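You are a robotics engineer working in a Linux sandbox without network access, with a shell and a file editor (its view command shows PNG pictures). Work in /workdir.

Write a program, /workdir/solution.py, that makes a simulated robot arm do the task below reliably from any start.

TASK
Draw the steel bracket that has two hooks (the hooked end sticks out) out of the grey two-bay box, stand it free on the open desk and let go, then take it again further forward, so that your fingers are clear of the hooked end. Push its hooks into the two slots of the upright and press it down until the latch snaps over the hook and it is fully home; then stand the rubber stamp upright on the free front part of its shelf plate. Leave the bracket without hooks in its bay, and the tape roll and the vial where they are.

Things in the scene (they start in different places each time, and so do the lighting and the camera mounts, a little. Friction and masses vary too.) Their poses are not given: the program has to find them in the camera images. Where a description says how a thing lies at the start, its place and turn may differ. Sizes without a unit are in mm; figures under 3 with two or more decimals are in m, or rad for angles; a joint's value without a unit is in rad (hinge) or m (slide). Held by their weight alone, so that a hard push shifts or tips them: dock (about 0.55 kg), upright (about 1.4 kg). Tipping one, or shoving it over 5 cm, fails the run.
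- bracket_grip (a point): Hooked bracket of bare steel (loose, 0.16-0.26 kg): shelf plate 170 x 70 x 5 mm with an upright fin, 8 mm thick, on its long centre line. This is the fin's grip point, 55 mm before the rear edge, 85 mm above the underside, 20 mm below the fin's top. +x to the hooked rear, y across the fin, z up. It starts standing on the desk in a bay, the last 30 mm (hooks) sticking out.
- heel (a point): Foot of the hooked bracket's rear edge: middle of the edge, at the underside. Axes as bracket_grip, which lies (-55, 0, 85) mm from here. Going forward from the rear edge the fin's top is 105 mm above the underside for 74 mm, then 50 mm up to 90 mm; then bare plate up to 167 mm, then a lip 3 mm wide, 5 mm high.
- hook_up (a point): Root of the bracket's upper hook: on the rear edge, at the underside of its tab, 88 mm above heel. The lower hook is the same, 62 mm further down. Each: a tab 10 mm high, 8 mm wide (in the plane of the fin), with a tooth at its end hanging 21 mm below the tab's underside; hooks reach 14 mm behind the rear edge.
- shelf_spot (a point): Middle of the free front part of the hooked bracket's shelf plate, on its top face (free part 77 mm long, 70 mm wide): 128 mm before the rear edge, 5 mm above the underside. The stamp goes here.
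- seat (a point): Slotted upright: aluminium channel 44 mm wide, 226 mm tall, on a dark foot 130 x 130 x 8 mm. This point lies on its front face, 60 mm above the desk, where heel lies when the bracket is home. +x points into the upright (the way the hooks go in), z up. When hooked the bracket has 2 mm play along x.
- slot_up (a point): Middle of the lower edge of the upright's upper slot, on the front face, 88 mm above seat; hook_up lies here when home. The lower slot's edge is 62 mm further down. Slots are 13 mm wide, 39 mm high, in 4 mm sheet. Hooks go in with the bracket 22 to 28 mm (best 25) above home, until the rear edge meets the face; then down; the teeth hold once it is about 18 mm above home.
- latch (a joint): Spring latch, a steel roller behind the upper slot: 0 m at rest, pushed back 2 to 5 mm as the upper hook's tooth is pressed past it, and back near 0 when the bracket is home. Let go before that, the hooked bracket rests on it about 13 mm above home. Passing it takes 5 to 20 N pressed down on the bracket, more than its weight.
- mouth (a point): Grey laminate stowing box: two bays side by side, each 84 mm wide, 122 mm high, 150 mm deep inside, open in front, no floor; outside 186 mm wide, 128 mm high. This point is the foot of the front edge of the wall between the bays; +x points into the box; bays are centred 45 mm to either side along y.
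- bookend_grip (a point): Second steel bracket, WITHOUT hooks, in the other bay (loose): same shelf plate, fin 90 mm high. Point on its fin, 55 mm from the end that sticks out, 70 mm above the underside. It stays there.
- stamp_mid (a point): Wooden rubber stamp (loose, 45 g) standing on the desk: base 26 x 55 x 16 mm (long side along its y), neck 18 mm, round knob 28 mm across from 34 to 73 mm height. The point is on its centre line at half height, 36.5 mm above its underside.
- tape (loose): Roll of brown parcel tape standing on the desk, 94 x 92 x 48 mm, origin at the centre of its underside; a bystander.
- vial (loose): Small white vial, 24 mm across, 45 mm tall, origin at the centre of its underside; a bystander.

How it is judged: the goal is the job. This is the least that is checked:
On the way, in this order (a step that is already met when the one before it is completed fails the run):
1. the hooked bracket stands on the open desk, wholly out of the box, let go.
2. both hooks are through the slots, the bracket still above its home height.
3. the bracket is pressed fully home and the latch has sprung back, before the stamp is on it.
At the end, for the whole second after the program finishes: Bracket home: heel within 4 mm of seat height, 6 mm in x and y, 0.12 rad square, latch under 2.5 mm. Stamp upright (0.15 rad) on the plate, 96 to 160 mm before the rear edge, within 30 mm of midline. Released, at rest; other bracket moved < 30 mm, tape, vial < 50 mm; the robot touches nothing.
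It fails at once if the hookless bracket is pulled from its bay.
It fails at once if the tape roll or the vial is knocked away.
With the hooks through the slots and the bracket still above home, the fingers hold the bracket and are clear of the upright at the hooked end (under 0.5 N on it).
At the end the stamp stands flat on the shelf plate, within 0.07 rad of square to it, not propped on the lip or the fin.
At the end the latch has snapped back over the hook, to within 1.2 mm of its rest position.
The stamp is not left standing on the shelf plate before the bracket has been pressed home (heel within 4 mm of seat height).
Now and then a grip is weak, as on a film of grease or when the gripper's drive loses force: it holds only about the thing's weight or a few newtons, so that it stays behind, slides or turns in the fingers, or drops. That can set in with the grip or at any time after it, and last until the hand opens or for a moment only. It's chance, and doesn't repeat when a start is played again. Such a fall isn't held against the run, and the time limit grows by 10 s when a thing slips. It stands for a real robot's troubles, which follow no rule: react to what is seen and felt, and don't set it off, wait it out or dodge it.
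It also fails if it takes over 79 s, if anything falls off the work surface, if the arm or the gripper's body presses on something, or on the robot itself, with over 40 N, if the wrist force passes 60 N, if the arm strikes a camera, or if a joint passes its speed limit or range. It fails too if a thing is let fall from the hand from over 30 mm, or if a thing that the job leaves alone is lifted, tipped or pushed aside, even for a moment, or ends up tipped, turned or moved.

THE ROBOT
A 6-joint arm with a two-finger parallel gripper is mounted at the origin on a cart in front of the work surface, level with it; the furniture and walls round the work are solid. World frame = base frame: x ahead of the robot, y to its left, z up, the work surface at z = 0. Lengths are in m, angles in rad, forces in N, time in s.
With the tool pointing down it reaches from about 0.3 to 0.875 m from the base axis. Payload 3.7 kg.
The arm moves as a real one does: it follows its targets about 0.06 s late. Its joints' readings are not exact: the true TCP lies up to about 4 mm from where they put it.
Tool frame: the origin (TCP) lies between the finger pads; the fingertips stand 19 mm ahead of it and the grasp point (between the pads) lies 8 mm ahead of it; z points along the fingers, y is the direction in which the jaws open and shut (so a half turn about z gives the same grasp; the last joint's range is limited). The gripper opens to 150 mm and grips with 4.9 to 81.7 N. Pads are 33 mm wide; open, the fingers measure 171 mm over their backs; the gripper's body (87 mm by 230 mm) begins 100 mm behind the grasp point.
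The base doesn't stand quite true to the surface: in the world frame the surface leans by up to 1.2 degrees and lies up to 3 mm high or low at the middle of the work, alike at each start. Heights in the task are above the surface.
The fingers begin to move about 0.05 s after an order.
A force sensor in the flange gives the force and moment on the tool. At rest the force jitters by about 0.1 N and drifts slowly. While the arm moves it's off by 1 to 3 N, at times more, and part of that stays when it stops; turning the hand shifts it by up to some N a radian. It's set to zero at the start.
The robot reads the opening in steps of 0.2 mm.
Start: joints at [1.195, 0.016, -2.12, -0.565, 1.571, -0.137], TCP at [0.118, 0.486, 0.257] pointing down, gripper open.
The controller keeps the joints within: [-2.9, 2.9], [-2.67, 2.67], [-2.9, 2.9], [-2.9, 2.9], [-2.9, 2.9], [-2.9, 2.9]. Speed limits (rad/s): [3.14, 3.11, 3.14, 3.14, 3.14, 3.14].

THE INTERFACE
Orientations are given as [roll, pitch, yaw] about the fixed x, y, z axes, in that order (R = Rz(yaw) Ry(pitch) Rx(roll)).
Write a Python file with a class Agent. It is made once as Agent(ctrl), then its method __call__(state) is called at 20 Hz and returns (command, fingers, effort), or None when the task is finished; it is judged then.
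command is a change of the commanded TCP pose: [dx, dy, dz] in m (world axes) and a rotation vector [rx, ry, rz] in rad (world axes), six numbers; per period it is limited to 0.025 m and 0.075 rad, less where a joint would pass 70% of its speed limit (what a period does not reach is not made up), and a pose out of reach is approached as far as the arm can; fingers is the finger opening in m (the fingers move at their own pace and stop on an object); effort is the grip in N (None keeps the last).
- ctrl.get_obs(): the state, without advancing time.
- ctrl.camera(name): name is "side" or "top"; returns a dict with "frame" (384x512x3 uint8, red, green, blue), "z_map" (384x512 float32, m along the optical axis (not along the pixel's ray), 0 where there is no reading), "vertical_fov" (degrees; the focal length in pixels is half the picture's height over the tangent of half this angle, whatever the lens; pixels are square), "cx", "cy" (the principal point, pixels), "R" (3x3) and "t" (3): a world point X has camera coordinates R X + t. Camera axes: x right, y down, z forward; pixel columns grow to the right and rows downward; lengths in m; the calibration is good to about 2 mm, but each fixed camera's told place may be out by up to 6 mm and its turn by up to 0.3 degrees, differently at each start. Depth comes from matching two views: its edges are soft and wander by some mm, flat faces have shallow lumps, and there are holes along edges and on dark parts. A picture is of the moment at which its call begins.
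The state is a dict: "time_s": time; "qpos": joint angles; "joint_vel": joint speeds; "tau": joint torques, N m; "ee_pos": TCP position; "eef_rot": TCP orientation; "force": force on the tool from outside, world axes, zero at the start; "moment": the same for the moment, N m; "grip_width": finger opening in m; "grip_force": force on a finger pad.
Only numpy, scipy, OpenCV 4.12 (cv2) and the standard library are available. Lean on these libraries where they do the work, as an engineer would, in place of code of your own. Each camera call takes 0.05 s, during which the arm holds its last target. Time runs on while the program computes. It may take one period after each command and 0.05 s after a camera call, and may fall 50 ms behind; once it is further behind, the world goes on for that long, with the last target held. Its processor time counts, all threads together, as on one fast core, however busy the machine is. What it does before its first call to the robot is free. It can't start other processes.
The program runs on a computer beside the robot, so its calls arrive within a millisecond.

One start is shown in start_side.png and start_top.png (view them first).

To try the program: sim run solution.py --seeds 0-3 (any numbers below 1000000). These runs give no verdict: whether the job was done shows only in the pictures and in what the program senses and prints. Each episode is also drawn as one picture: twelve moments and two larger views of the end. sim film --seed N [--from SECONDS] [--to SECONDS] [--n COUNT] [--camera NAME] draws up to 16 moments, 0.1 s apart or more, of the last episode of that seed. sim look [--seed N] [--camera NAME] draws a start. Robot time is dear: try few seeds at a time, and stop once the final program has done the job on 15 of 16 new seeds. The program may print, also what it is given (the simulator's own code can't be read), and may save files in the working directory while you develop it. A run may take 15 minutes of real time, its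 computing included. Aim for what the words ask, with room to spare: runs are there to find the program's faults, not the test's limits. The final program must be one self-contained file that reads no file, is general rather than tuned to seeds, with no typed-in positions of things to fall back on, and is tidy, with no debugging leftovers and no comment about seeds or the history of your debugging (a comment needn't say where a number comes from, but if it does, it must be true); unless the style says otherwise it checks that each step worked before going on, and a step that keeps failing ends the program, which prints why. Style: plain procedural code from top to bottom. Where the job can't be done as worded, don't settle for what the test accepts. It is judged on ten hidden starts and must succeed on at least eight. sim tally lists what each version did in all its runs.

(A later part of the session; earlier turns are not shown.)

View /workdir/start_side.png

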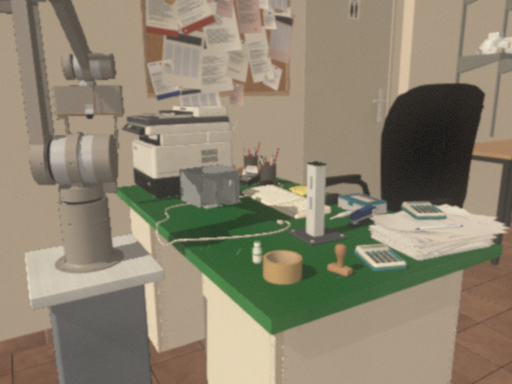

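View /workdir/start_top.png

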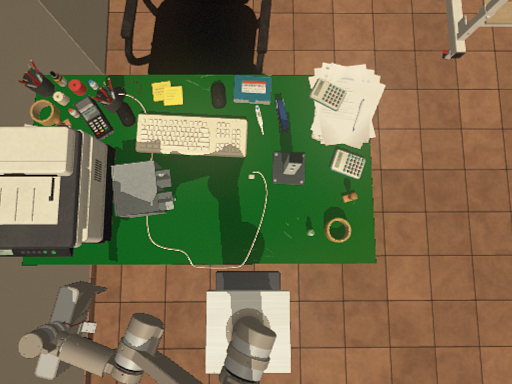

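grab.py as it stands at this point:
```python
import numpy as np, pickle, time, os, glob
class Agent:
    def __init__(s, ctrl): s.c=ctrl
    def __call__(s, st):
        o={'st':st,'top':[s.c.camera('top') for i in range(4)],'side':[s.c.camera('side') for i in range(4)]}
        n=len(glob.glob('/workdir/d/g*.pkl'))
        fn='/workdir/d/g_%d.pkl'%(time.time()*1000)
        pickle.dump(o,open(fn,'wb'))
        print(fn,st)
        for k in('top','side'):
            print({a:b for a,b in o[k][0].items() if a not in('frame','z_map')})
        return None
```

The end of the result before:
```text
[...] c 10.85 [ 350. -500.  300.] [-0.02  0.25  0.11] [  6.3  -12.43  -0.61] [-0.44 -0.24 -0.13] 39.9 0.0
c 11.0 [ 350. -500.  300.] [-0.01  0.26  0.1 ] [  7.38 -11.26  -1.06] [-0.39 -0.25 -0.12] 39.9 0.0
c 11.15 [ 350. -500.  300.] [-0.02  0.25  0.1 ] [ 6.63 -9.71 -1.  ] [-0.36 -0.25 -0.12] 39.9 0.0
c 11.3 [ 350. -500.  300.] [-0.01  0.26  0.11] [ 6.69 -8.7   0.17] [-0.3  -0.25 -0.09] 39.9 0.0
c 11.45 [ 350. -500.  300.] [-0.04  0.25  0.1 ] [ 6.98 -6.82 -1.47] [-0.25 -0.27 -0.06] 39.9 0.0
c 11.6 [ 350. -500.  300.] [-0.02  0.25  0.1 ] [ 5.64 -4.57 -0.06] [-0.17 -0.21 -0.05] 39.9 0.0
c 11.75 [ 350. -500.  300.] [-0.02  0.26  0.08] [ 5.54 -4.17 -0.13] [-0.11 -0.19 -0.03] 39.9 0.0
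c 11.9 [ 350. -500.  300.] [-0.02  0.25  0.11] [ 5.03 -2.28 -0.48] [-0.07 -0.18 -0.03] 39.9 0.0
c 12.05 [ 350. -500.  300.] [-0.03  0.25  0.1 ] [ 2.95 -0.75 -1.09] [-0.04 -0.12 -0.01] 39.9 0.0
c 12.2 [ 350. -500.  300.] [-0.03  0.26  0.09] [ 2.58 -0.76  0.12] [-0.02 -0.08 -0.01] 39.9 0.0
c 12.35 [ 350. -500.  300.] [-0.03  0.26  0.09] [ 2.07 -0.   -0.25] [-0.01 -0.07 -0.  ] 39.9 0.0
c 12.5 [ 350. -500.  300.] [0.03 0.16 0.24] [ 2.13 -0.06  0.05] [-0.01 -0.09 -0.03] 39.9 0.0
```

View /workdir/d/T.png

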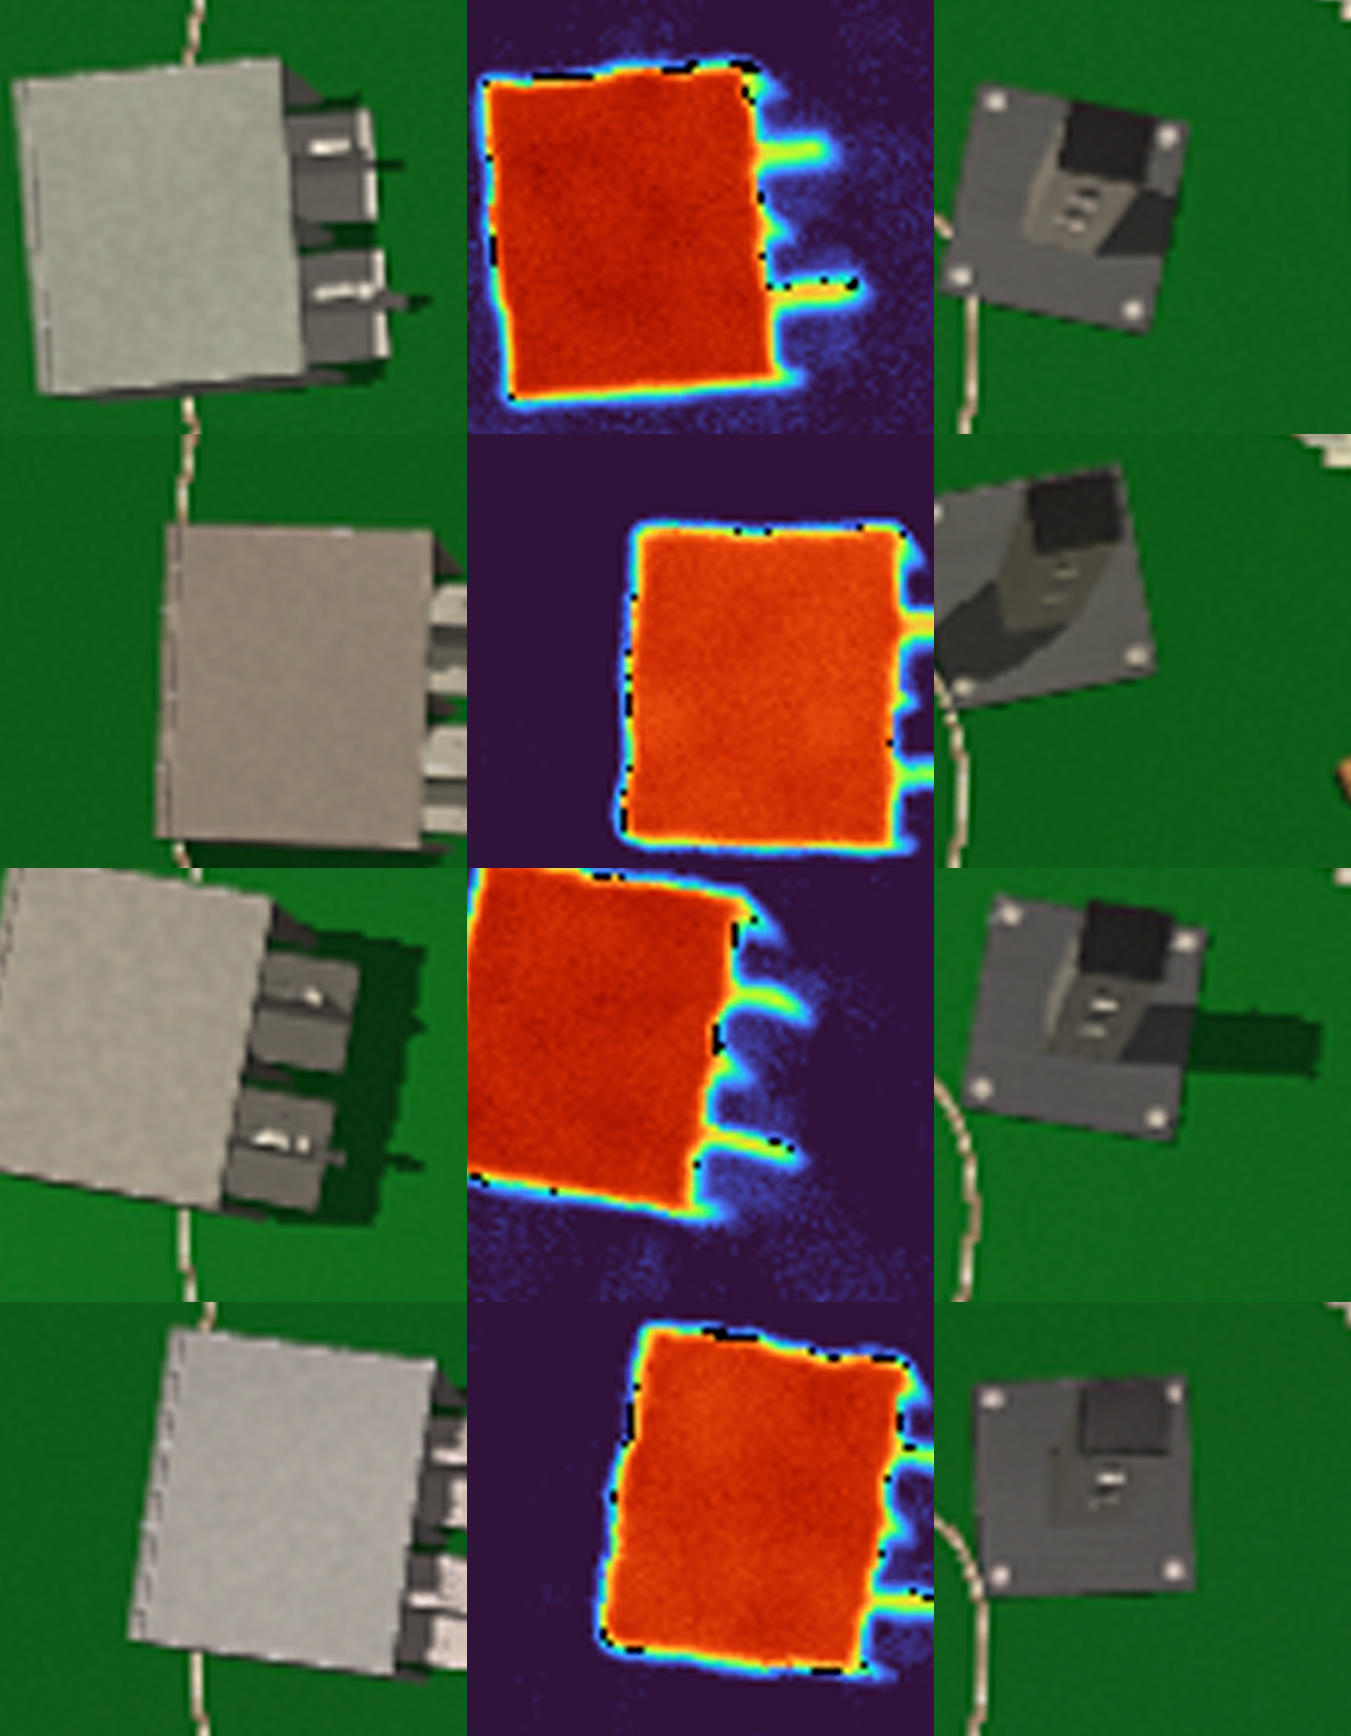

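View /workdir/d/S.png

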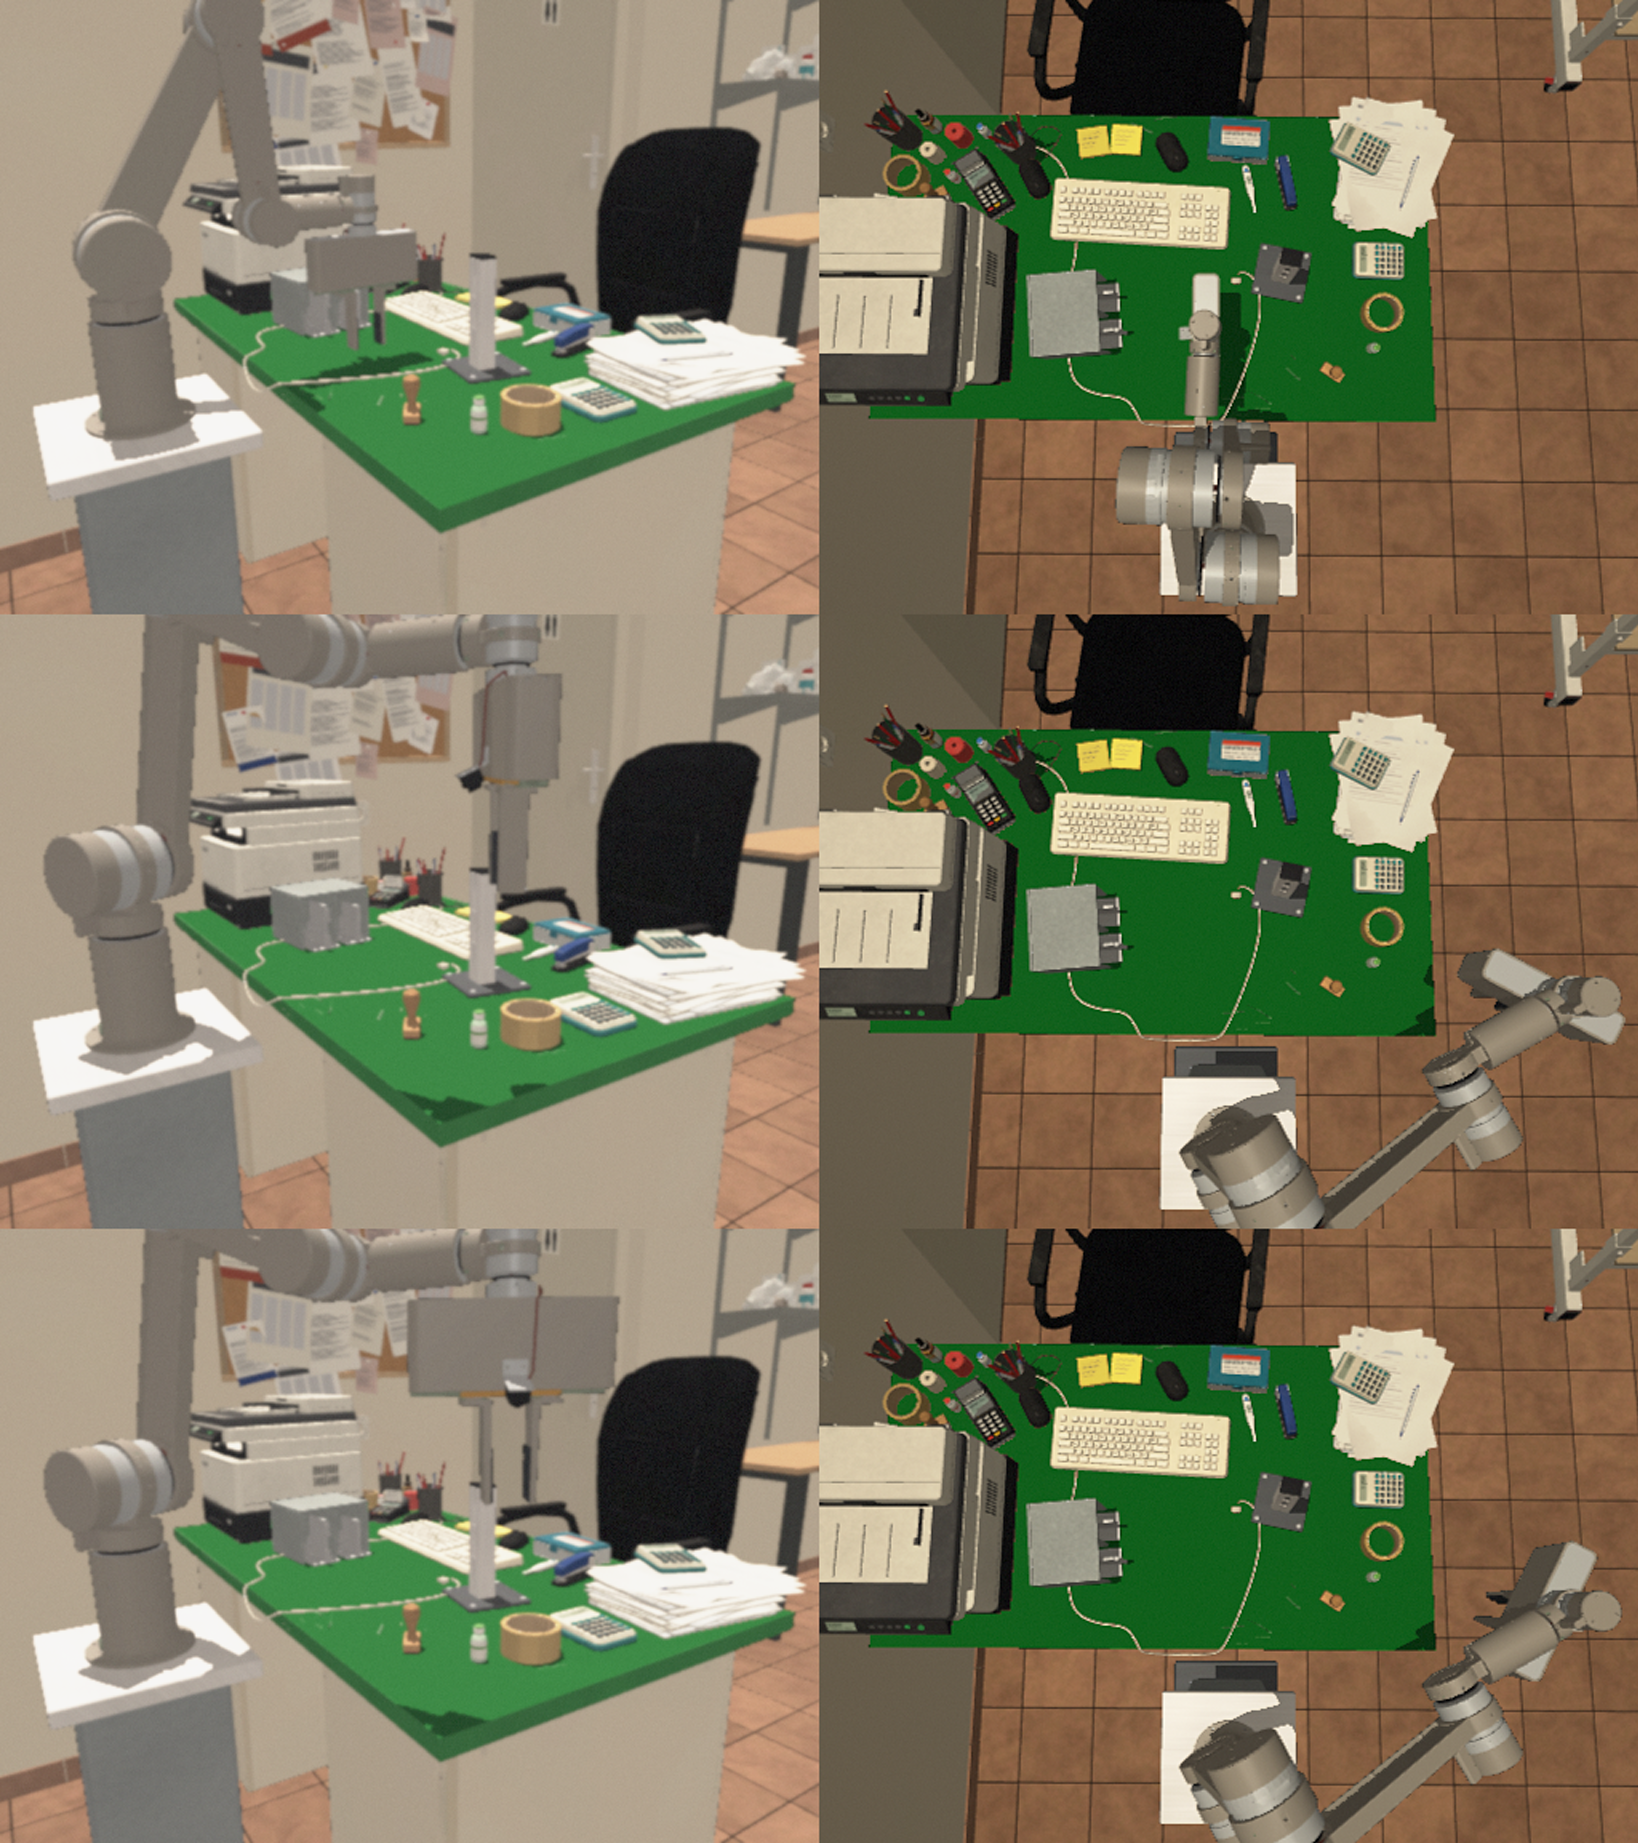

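```bash
cd /workdir; cat > p_head.py <<'E'
"""Hang the hooked bracket on the upright and stand the stamp on its shelf.

The top camera finds things to some millimetres; touch does the rest. All places are in the
desk frame: the base frame, leaned so that the desk is its plane z = 0. A pose is (x, y, yaw).
Whatever moves the robot is a generator that yields one command per control period.
"""
from types import SimpleNamespace

import cv2
import numpy as np
from scipy import ndimage, optimize
from scipy.spatial.transform import Rotation

cv2.setNumThreads(1)

# The things (m).
BOX_DEPTH, BOX_WIDTH, BOX_HEIGHT, BAY_OFFSET = 0.156, 0.186, 0.128, 0.045
PLATE_LENGTH, PLATE_WIDTH, PLATE_THICKNESS = 0.170, 0.070, 0.005
FIN_LENGTH, FIN_THICKNESS, HOOK_REACH = 0.074, 0.008, 0.014
GRIP_FORWARD, GRIP_HEIGHT, SHELF_SPOT = 0.055, 0.085, 0.128
FOOT_SIZE, FOOT_HEIGHT, POST_WIDTH, POST_HEIGHT = 0.130, 0.008, 0.044, 0.226
FACE_OFFSET = 0.020                  # the upright's front face, before the middle of its foot
SEAT_HEIGHT, ENTRY_RISE, LATCH_RISE = 0.060, 0.025, 0.013
STAMP_BASE, STAMP_HEIGHT, KNOB_WIDTH = (0.026, 0.055, 0.016), 0.073, 0.028

# The robot (m, s, N).
PERIOD = 0.05
REACH = 0.85
GRASP_AHEAD = 0.008                  # grasp point ahead of the TCP
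SENSOR_ARM = 0.26                    # force sensor above the grasp point


class Failure(Exception):
    """A step cannot be done; the program ends and prints why."""


# ---------------------------------------------------------------- geometry

def heading(yaw):
    return np.array([np.cos(yaw), np.sin(yaw)])


def wrap(angle, period=2 * np.pi):
    return (angle + period / 2) % period - period / 2


def to_desk(pose, local):
    """Desk xy of points given in the frame of a pose."""
    return pose[:2] + np.asarray(local) @ np.array([heading(pose[2]), heading(pose[2] + np.pi / 2)])


def to_local(pose, xy):
    return (xy - pose[:2]) @ np.array([heading(pose[2]), heading(pose[2] + np.pi / 2)]).T


def shifted(pose, x, y=0.0, turn=0.0):
    return np.r_[to_desk(pose, (x, y)), pose[2] + turn]


def within(local, x_range, half_width):
    x, y = local[..., 0], local[..., 1]
    return (x > x_range[0]) & (x < x_range[1]) & (abs(y) < half_width)


def grid(xs, ys):
    return np.stack(np.meshgrid(xs, ys, indexing="ij"), axis=-1)

E
cat > p_vis.py <<'E'

# ---------------------------------------------------------------- vision

def photograph(ctrl, count=3):
    """Average some top pictures into a view with a 3-D point for each pixel (base frame)."""
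    shots = [ctrl.camera("top") for _ in range(count)]
    shot = shots[0]
    rgb = np.mean([s["frame"] for s in shots], axis=0, dtype=np.float32)
    depths = np.array([s["z_map"] for s in shots])
    readings = (depths > 0).sum(axis=0)
    depth = np.where(readings > 0, depths.sum(axis=0) / np.maximum(readings, 1), np.nan)
    focal = depth.shape[0] / 2 / np.tan(np.radians(shot["vertical_fov"]) / 2)
    centre = np.array([shot["cx"], shot["cy"]])
    rows, cols = np.indices(depth.shape)
    rays = np.dstack([(cols - centre[0]) / focal, (rows - centre[1]) / focal, np.ones(depth.shape)])
    green = (rgb[..., 1] - np.maximum(rgb[..., 0], rgb[..., 2])) / (rgb[..., 1] + 5)
    return SimpleNamespace(rgb=rgb, green=green, focal=focal, centre=centre, R=shot["R"], t=shot["t"],
                           points=(rays * depth[..., None] - shot["t"]) @ shot["R"])


def find_desk(view):
    """Lean (rotation matrix) and origin of the desk frame, from the plane of the green top."""
    bare = ndimage.binary_erosion(view.green > 0.4, iterations=3) & (abs(view.points[..., 2]) < 0.03)
    if bare.sum() < 2000:
        raise Failure("the desk is not to be seen")
    x, y, z = view.points[bare].T
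    slope_x, slope_y, height = np.linalg.lstsq(np.c_[x, y, np.ones_like(x)], z, rcond=None)[0]
    return Rotation.from_rotvec([slope_y, -slope_x, 0]).as_matrix(), np.array([0, 0, height])


def level(view, lean, origin):
    """Put a view into the desk frame and mark how far each pixel is covered by something."""
    view.t, view.R = view.t + view.R @ origin, view.R @ lean
    points = (view.points - origin) @ lean
    view.xy, view.height = points[..., :2], points[..., 2]
    view.eye = -view.t @ view.R
    view.in_reach = np.linalg.norm(view.xy, axis=-1) < REACH
    view.covered = np.clip(1 - view.green / np.median(view.green[view.green > 0.4]), 0, 1)
    return view


def sample(view, image, xy, height):
    """Values of an image where the points (xy, height) appear in it."""
    points = np.concatenate([xy, np.broadcast_to(height, xy.shape[:-1])[..., None]], axis=-1)
    seen = points @ view.R.T + view.t
    pixels = seen[..., :2] / seen[..., 2:] * view.focal + view.centre
    return ndimage.map_coordinates(image, [pixels[..., 1], pixels[..., 0]], order=1, mode="nearest")


def blobs(mask, least):
    """Pixel indices of each connected patch that has at least so many pixels."""
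    count, labels, stats, _ = cv2.connectedComponentsWithStats(mask.astype(np.uint8))
    return [np.nonzero(labels == i) for i in range(1, count) if stats[i, cv2.CC_STAT_AREA] >= least]


def outline(x_range, half_width, ends=(0, 1)):
    """Points on a rectangle's two sides and chosen ends, with their outward normals."""
    along = np.arange(x_range[0] + 0.004, x_range[1] - 0.003, 0.003)
    across = np.arange(0.004 - half_width, half_width - 0.003, 0.003)
    rows = [(x, side * half_width, 0, side) for side in (-1, 1) for x in along]
    rows += [(x_range[end], y, 2 * end - 1, 0) for end in ends for y in across]
    return np.array(rows)


def outline_contrast(view, pose, edges, height):
    """1 if a block of this outline and height, at this pose, has bare desk all round it."""
    points = to_desk(pose, edges[:, :2])
    normals = to_desk(pose, edges[:, 2:]) - pose[:2]
    heights = np.where(np.sum(normals * (view.eye[:2] - points), axis=1) > 0, 0.0, height)
    inner, outer = sample(view, view.covered, np.array([points - 0.003 * normals,
                                                        points + 0.003 * normals]), heights)
    return np.mean(inner - outer)


def fit_outline(view, guesses, edges, height):
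    """Refine the best of some guessed poses; returns the pose and its contrast."""
    start = max(guesses, key=lambda pose: outline_contrast(view, pose, edges, height))
    simplex = start + np.vstack([np.zeros(3), np.diag([0.003, 0.003, 0.04])])
    fit = optimize.minimize(lambda pose: -outline_contrast(view, pose, edges, height), start,
                            method="Nelder-Mead",
                            options=dict(initial_simplex=simplex, xatol=3e-4, fatol=1e-3))
    return fit.x, -fit.fun


def around(pose, reach, turns=(0.0,)):
    return [shifted(pose, x, y, turn) for x in (-reach, 0, reach) for y in (-reach, 0, reach)
            for turn in turns]


def fin_mass(view, mouth, side):
    """How much fin stands before a bay: its outline seen from the side, in pixels times height."""
    local = to_local(shifted(mouth, 0, side * BAY_OFFSET), view.xy)
    heights = view.height[within(local, (-0.060, -0.012), 0.020)]
    return np.sum(heights[heights > 0.03])


def find_box(view):
    """Pose of the box's mouth, and the side (+1 or -1) of the bay with the taller, longer fin."""
    for blob in blobs(view.in_reach & (abs(view.height - BOX_HEIGHT) < 0.012), 1200):
        middle, size, angle = cv2.minAreaRect(view.xy[blob].astype(np.float32))
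        if abs(min(size) - BOX_DEPTH) > 0.03 or abs(max(size) - BOX_WIDTH) > 0.03:
            continue
        yaw = np.radians(angle) + (np.pi / 2 if size[0] > size[1] else 0)
        mouths = [shifted(np.r_[middle, yaw + turn], -BOX_DEPTH / 2) for turn in (0, np.pi)]
        mouth = max(mouths, key=lambda pose: min(fin_mass(view, pose, 1), fin_mass(view, pose, -1)))
        edges = outline((0, BOX_DEPTH), BOX_WIDTH / 2, ends=(1,))
        mouth, contrast = fit_outline(view, around(mouth, 0.004, (-0.03, 0, 0.03)), edges, BOX_HEIGHT)
        if contrast > 0.25:
            return mouth, max((-1, 1), key=lambda side: fin_mass(view, mouth, side))
    raise Failure("the box is not to be seen")


def find_upright(view):
    """Pose of the upright's front face: of its four sides, the one that faces the robot."""
    edges = outline((-FOOT_SIZE / 2, FOOT_SIZE / 2), FOOT_SIZE / 2)
    for blob in blobs(view.in_reach & (abs(view.height - POST_HEIGHT) < 0.02), 40):
        if np.ptp(view.xy[blob], axis=0).max() > 2 * POST_WIDTH:
            continue
        top = np.r_[view.xy[blob].mean(axis=0), 0]
        foot, contrast = fit_outline(view, around(top, 0.005, np.arange(-0.8, 0.8, 0.08)), edges,
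                                     FOOT_HEIGHT)
        if contrast > 0.25:
            foot[2] = wrap(foot[2], np.pi / 2)
            return shifted(foot, -FACE_OFFSET)
    raise Failure("the upright is not to be seen")


def wooden(view):
    red, green, blue = np.moveaxis(view.rgb, -1, 0)
    return (red > 1.1 * green) & (green > 1.1 * blue) & (red > 40)


def find_stamp(view, floor=0.0):
    """Pose of the stamp if it stands upright on a floor of this height, or None."""
    edges = outline((-STAMP_BASE[0] / 2, STAMP_BASE[0] / 2), STAMP_BASE[1] / 2)
    wood = wooden(view)
    found = []
    for blob in blobs(view.in_reach & (view.height > floor + 0.045), 8):
        if (np.ptp(view.xy[blob], axis=0).max() < 1.6 * KNOB_WIDTH and wood[blob].mean() > 0.5
                and abs(view.height[blob].max() - floor - STAMP_HEIGHT) < 0.018):
            knob = np.r_[view.xy[blob].mean(axis=0), 0]
            found.append(fit_outline(view, around(knob, 0.004, np.arange(0, np.pi, 0.2)), edges,
                                     STAMP_BASE[2]))
    return max(found, key=lambda fit: fit[1])[0] if found else None


def find_bracket_in_bay(view, mouth, side):
    """Pose of the heel of the bracket that stands in a bay's mouth, or None if none does."""
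    bay = shifted(mouth, 0, side * BAY_OFFSET, np.pi)
    steps = np.arange(0.010, PLATE_LENGTH + 0.03, 0.002)
    strips = to_desk(bay, grid(steps, np.array([-0.022, -0.016, 0.016, 0.022])))
    bare = sample(view, view.covered, strips, PLATE_THICKNESS).mean(axis=1) < 0.5
    if bare[0] or not bare.any():
        return None
    out = steps[bare.argmax()]
    edges = outline((0.005 - min(out, PLATE_LENGTH), 0), PLATE_WIDTH / 2, ends=(1,))
    heel, _ = fit_outline(view, around(shifted(bay, out), 0.003), edges, PLATE_THICKNESS)
    return heel if out > 0.08 else np.r_[heel[:2], bay[2]]


def find_bracket_on_desk(view, first):
    """Pose of the heel of a bracket that stands where the first view had none, or None."""
    cell, half = 0.004, 26
    places = grid(np.arange(0.1, REACH, cell), np.arange(-0.6, 0.6, cell))
    now, before = (sample(v, v.covered, places, PLATE_THICKNESS) > 0.5 for v in (view, first))
    tall = sample(view, (view.height > 0.13).astype(np.float32), places, PLATE_THICKNESS) > 0
    change = ((now & ~before & ~tall).astype(np.float32) - ~now)
    offsets = grid(*2 * [cell * np.arange(-half, half + 1)])
    matches = []
    for yaw in np.arange(0, np.pi, 0.07):
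        local = to_local(np.array([0, 0, yaw]), offsets)
        plate = within(local, (-PLATE_LENGTH / 2, PLATE_LENGTH / 2), PLATE_WIDTH / 2)
        border = within(local, (-PLATE_LENGTH / 2 - 0.01, PLATE_LENGTH / 2 + 0.01), PLATE_WIDTH / 2 + 0.01)
        template = (2.0 * plate - border) / border.sum()
        _, score, _, (col, row) = cv2.minMaxLoc(
            cv2.matchTemplate(change, template.astype(np.float32), cv2.TM_CCORR))
        matches.append((score, *places[row + half, col + half], yaw))
    score, *middle = max(matches)
    edges = outline((-PLATE_LENGTH / 2, PLATE_LENGTH / 2), PLATE_WIDTH / 2)
    middle, _ = fit_outline(view, [np.array(middle)], edges, PLATE_THICKNESS)

    def fin_pixels(heel):
        on_fin = within(to_local(heel, view.xy), (-FIN_LENGTH, 0), 0.010)
        return np.sum(on_fin & (view.height > 0.06) & (view.height < 0.12))

    heel = max((shifted(shifted(middle, 0, 0, turn), PLATE_LENGTH / 2) for turn in (0, np.pi)),
               key=fin_pixels)
    return heel if score > 0.45 and fin_pixels(heel) >= 12 else None


def shelf_height(view, face):
    """Height of whatever is seen where the hung bracket's shelf belongs."""
    spots = to_desk(face, grid(np.linspace(-0.150, -0.105, 10), np.linspace(-0.02, 0.02, 9)))
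    return np.nanmedian(sample(view, view.height, spots, SEAT_HEIGHT + PLATE_THICKNESS))

E
cat > tv.py <<'E'
import sys,time,glob
exec(open('p_head.py').read()+open('p_vis.py').read())
import pickle
np.set_printoptions(precision=4,suppress=True,linewidth=200)
class C:
    def __init__(s,L): s.L=list(L)
    def camera(s,n): return s.L.pop(0)
def draw(im,v,pose,xr,hw,h,col,k):
    P=to_desk(pose,[(xr[0],-hw),(xr[1],-hw),(xr[1],hw),(xr[0],hw)]);P=np.c_[P,[h]*4]@v.R.T+v.t
    px=(P[:,:2]/P[:,2:]*v.focal+v.centre+.5)*k-.5
    cv2.polylines(im,[(px*16).astype(np.int32)],True,col,1,cv2.LINE_AA,4)
if __name__=='__main__':
  T=[]
  for fn in sorted(glob.glob('d/g*.pkl')):
    o=pickle.load(open(fn,'rb'));t=time.process_time()
    v=photograph(C(o['top']));level(v,*find_desk(v))
    m,s=find_box(v);f=find_upright(v);st=find_stamp(v);h=find_bracket_in_bay(v,m,s);h2=find_bracket_in_bay(v,m,-s)
    print(fn[-10:],'box',m,s,np.round([fin_mass(v,m,s),fin_mass(v,m,-s)],2),'heel',to_local(shifted(m,0,s*.045),h[:2]),to_local(shifted(m,0,-s*.045),h2[:2]),'up',f,'st',st,None if st is None else to_local(f,st[:2]),round(time.process_time()-t,2))
    k=3;im=cv2.resize(v.rgb.astype('u1')[...,::-1],None,fx=k,fy=k,interpolation=cv2.INTER_CUBIC)
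    draw(im,v,m,(0,.156),.093,.128,(0,0,255),k);draw(im,v,h,(-.03,0),.035,.005,(255,0,255),k);draw(im,v,f,(-.045,.085),.065,.008,(0,0,255),k);draw(im,v,f,(0,.04),.022,.226,(0,255,255),k)
    if st is not None: draw(im,v,st,(-.013,.013),.0275,.016,(255,0,0),k)
    T.append(im[130*k:255*k,100*k:380*k])
  T=T[-12:]
  cv2.imwrite('d/T.png',np.vstack([np.hstack(T[i:i+2]) for i in range(0,len(T)-1,2)]))
E
sed -i "s/range(4)\],'side':\[s.c.camera('side') for i in range(4)\]/range(3)],'side':[s.c.camera('side')]/; /for k in('top','side')/,+1d; s/print(fn,st)/print(fn)/" grab.py; sim run grab.py --seeds 6-17 | grep -c ran; python3 tv.py
```

View /workdir/d/T.png

```text
12
d/g0.pkl box [0.5078 0.3005 1.6589] 1 [2.82 1.51] heel [-0.0319  0.    ] [-0.0314  0.0009] up [ 0.5965 -0.124  -0.1998] st [ 0.371  -0.2483  2.5439] [-0.1963 -0.1665] 0.2
d/g1.pkl box [0.4846 0.2234 1.5344] -1 [3.09 1.15] heel [-0.032   0.0013] [-0.0325  0.0013] up [ 0.6313 -0.114   0.1773] st [ 0.5425 -0.3244  0.4391] [-0.1246 -0.1915] 0.17
Traceback (most recent call last):
  File "/workdir/tv.py", line 18, in <module>
    print(fn[-10:],'box',m,s,np.round([fin_mass(v,m,s),fin_mass(v,m,-s)],2),'heel',to_local(shifted(m,0,s*.045),h[:2]),to_local(shifted(m,0,-s*.045),h2[:2]),'up',f,'st',st,None if st is None else to_local(f,st[:2]),round(time.process_time()-t,2))
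                                                                                                                ~^^^^
TypeError: 'NoneType' object is not subscriptable
```

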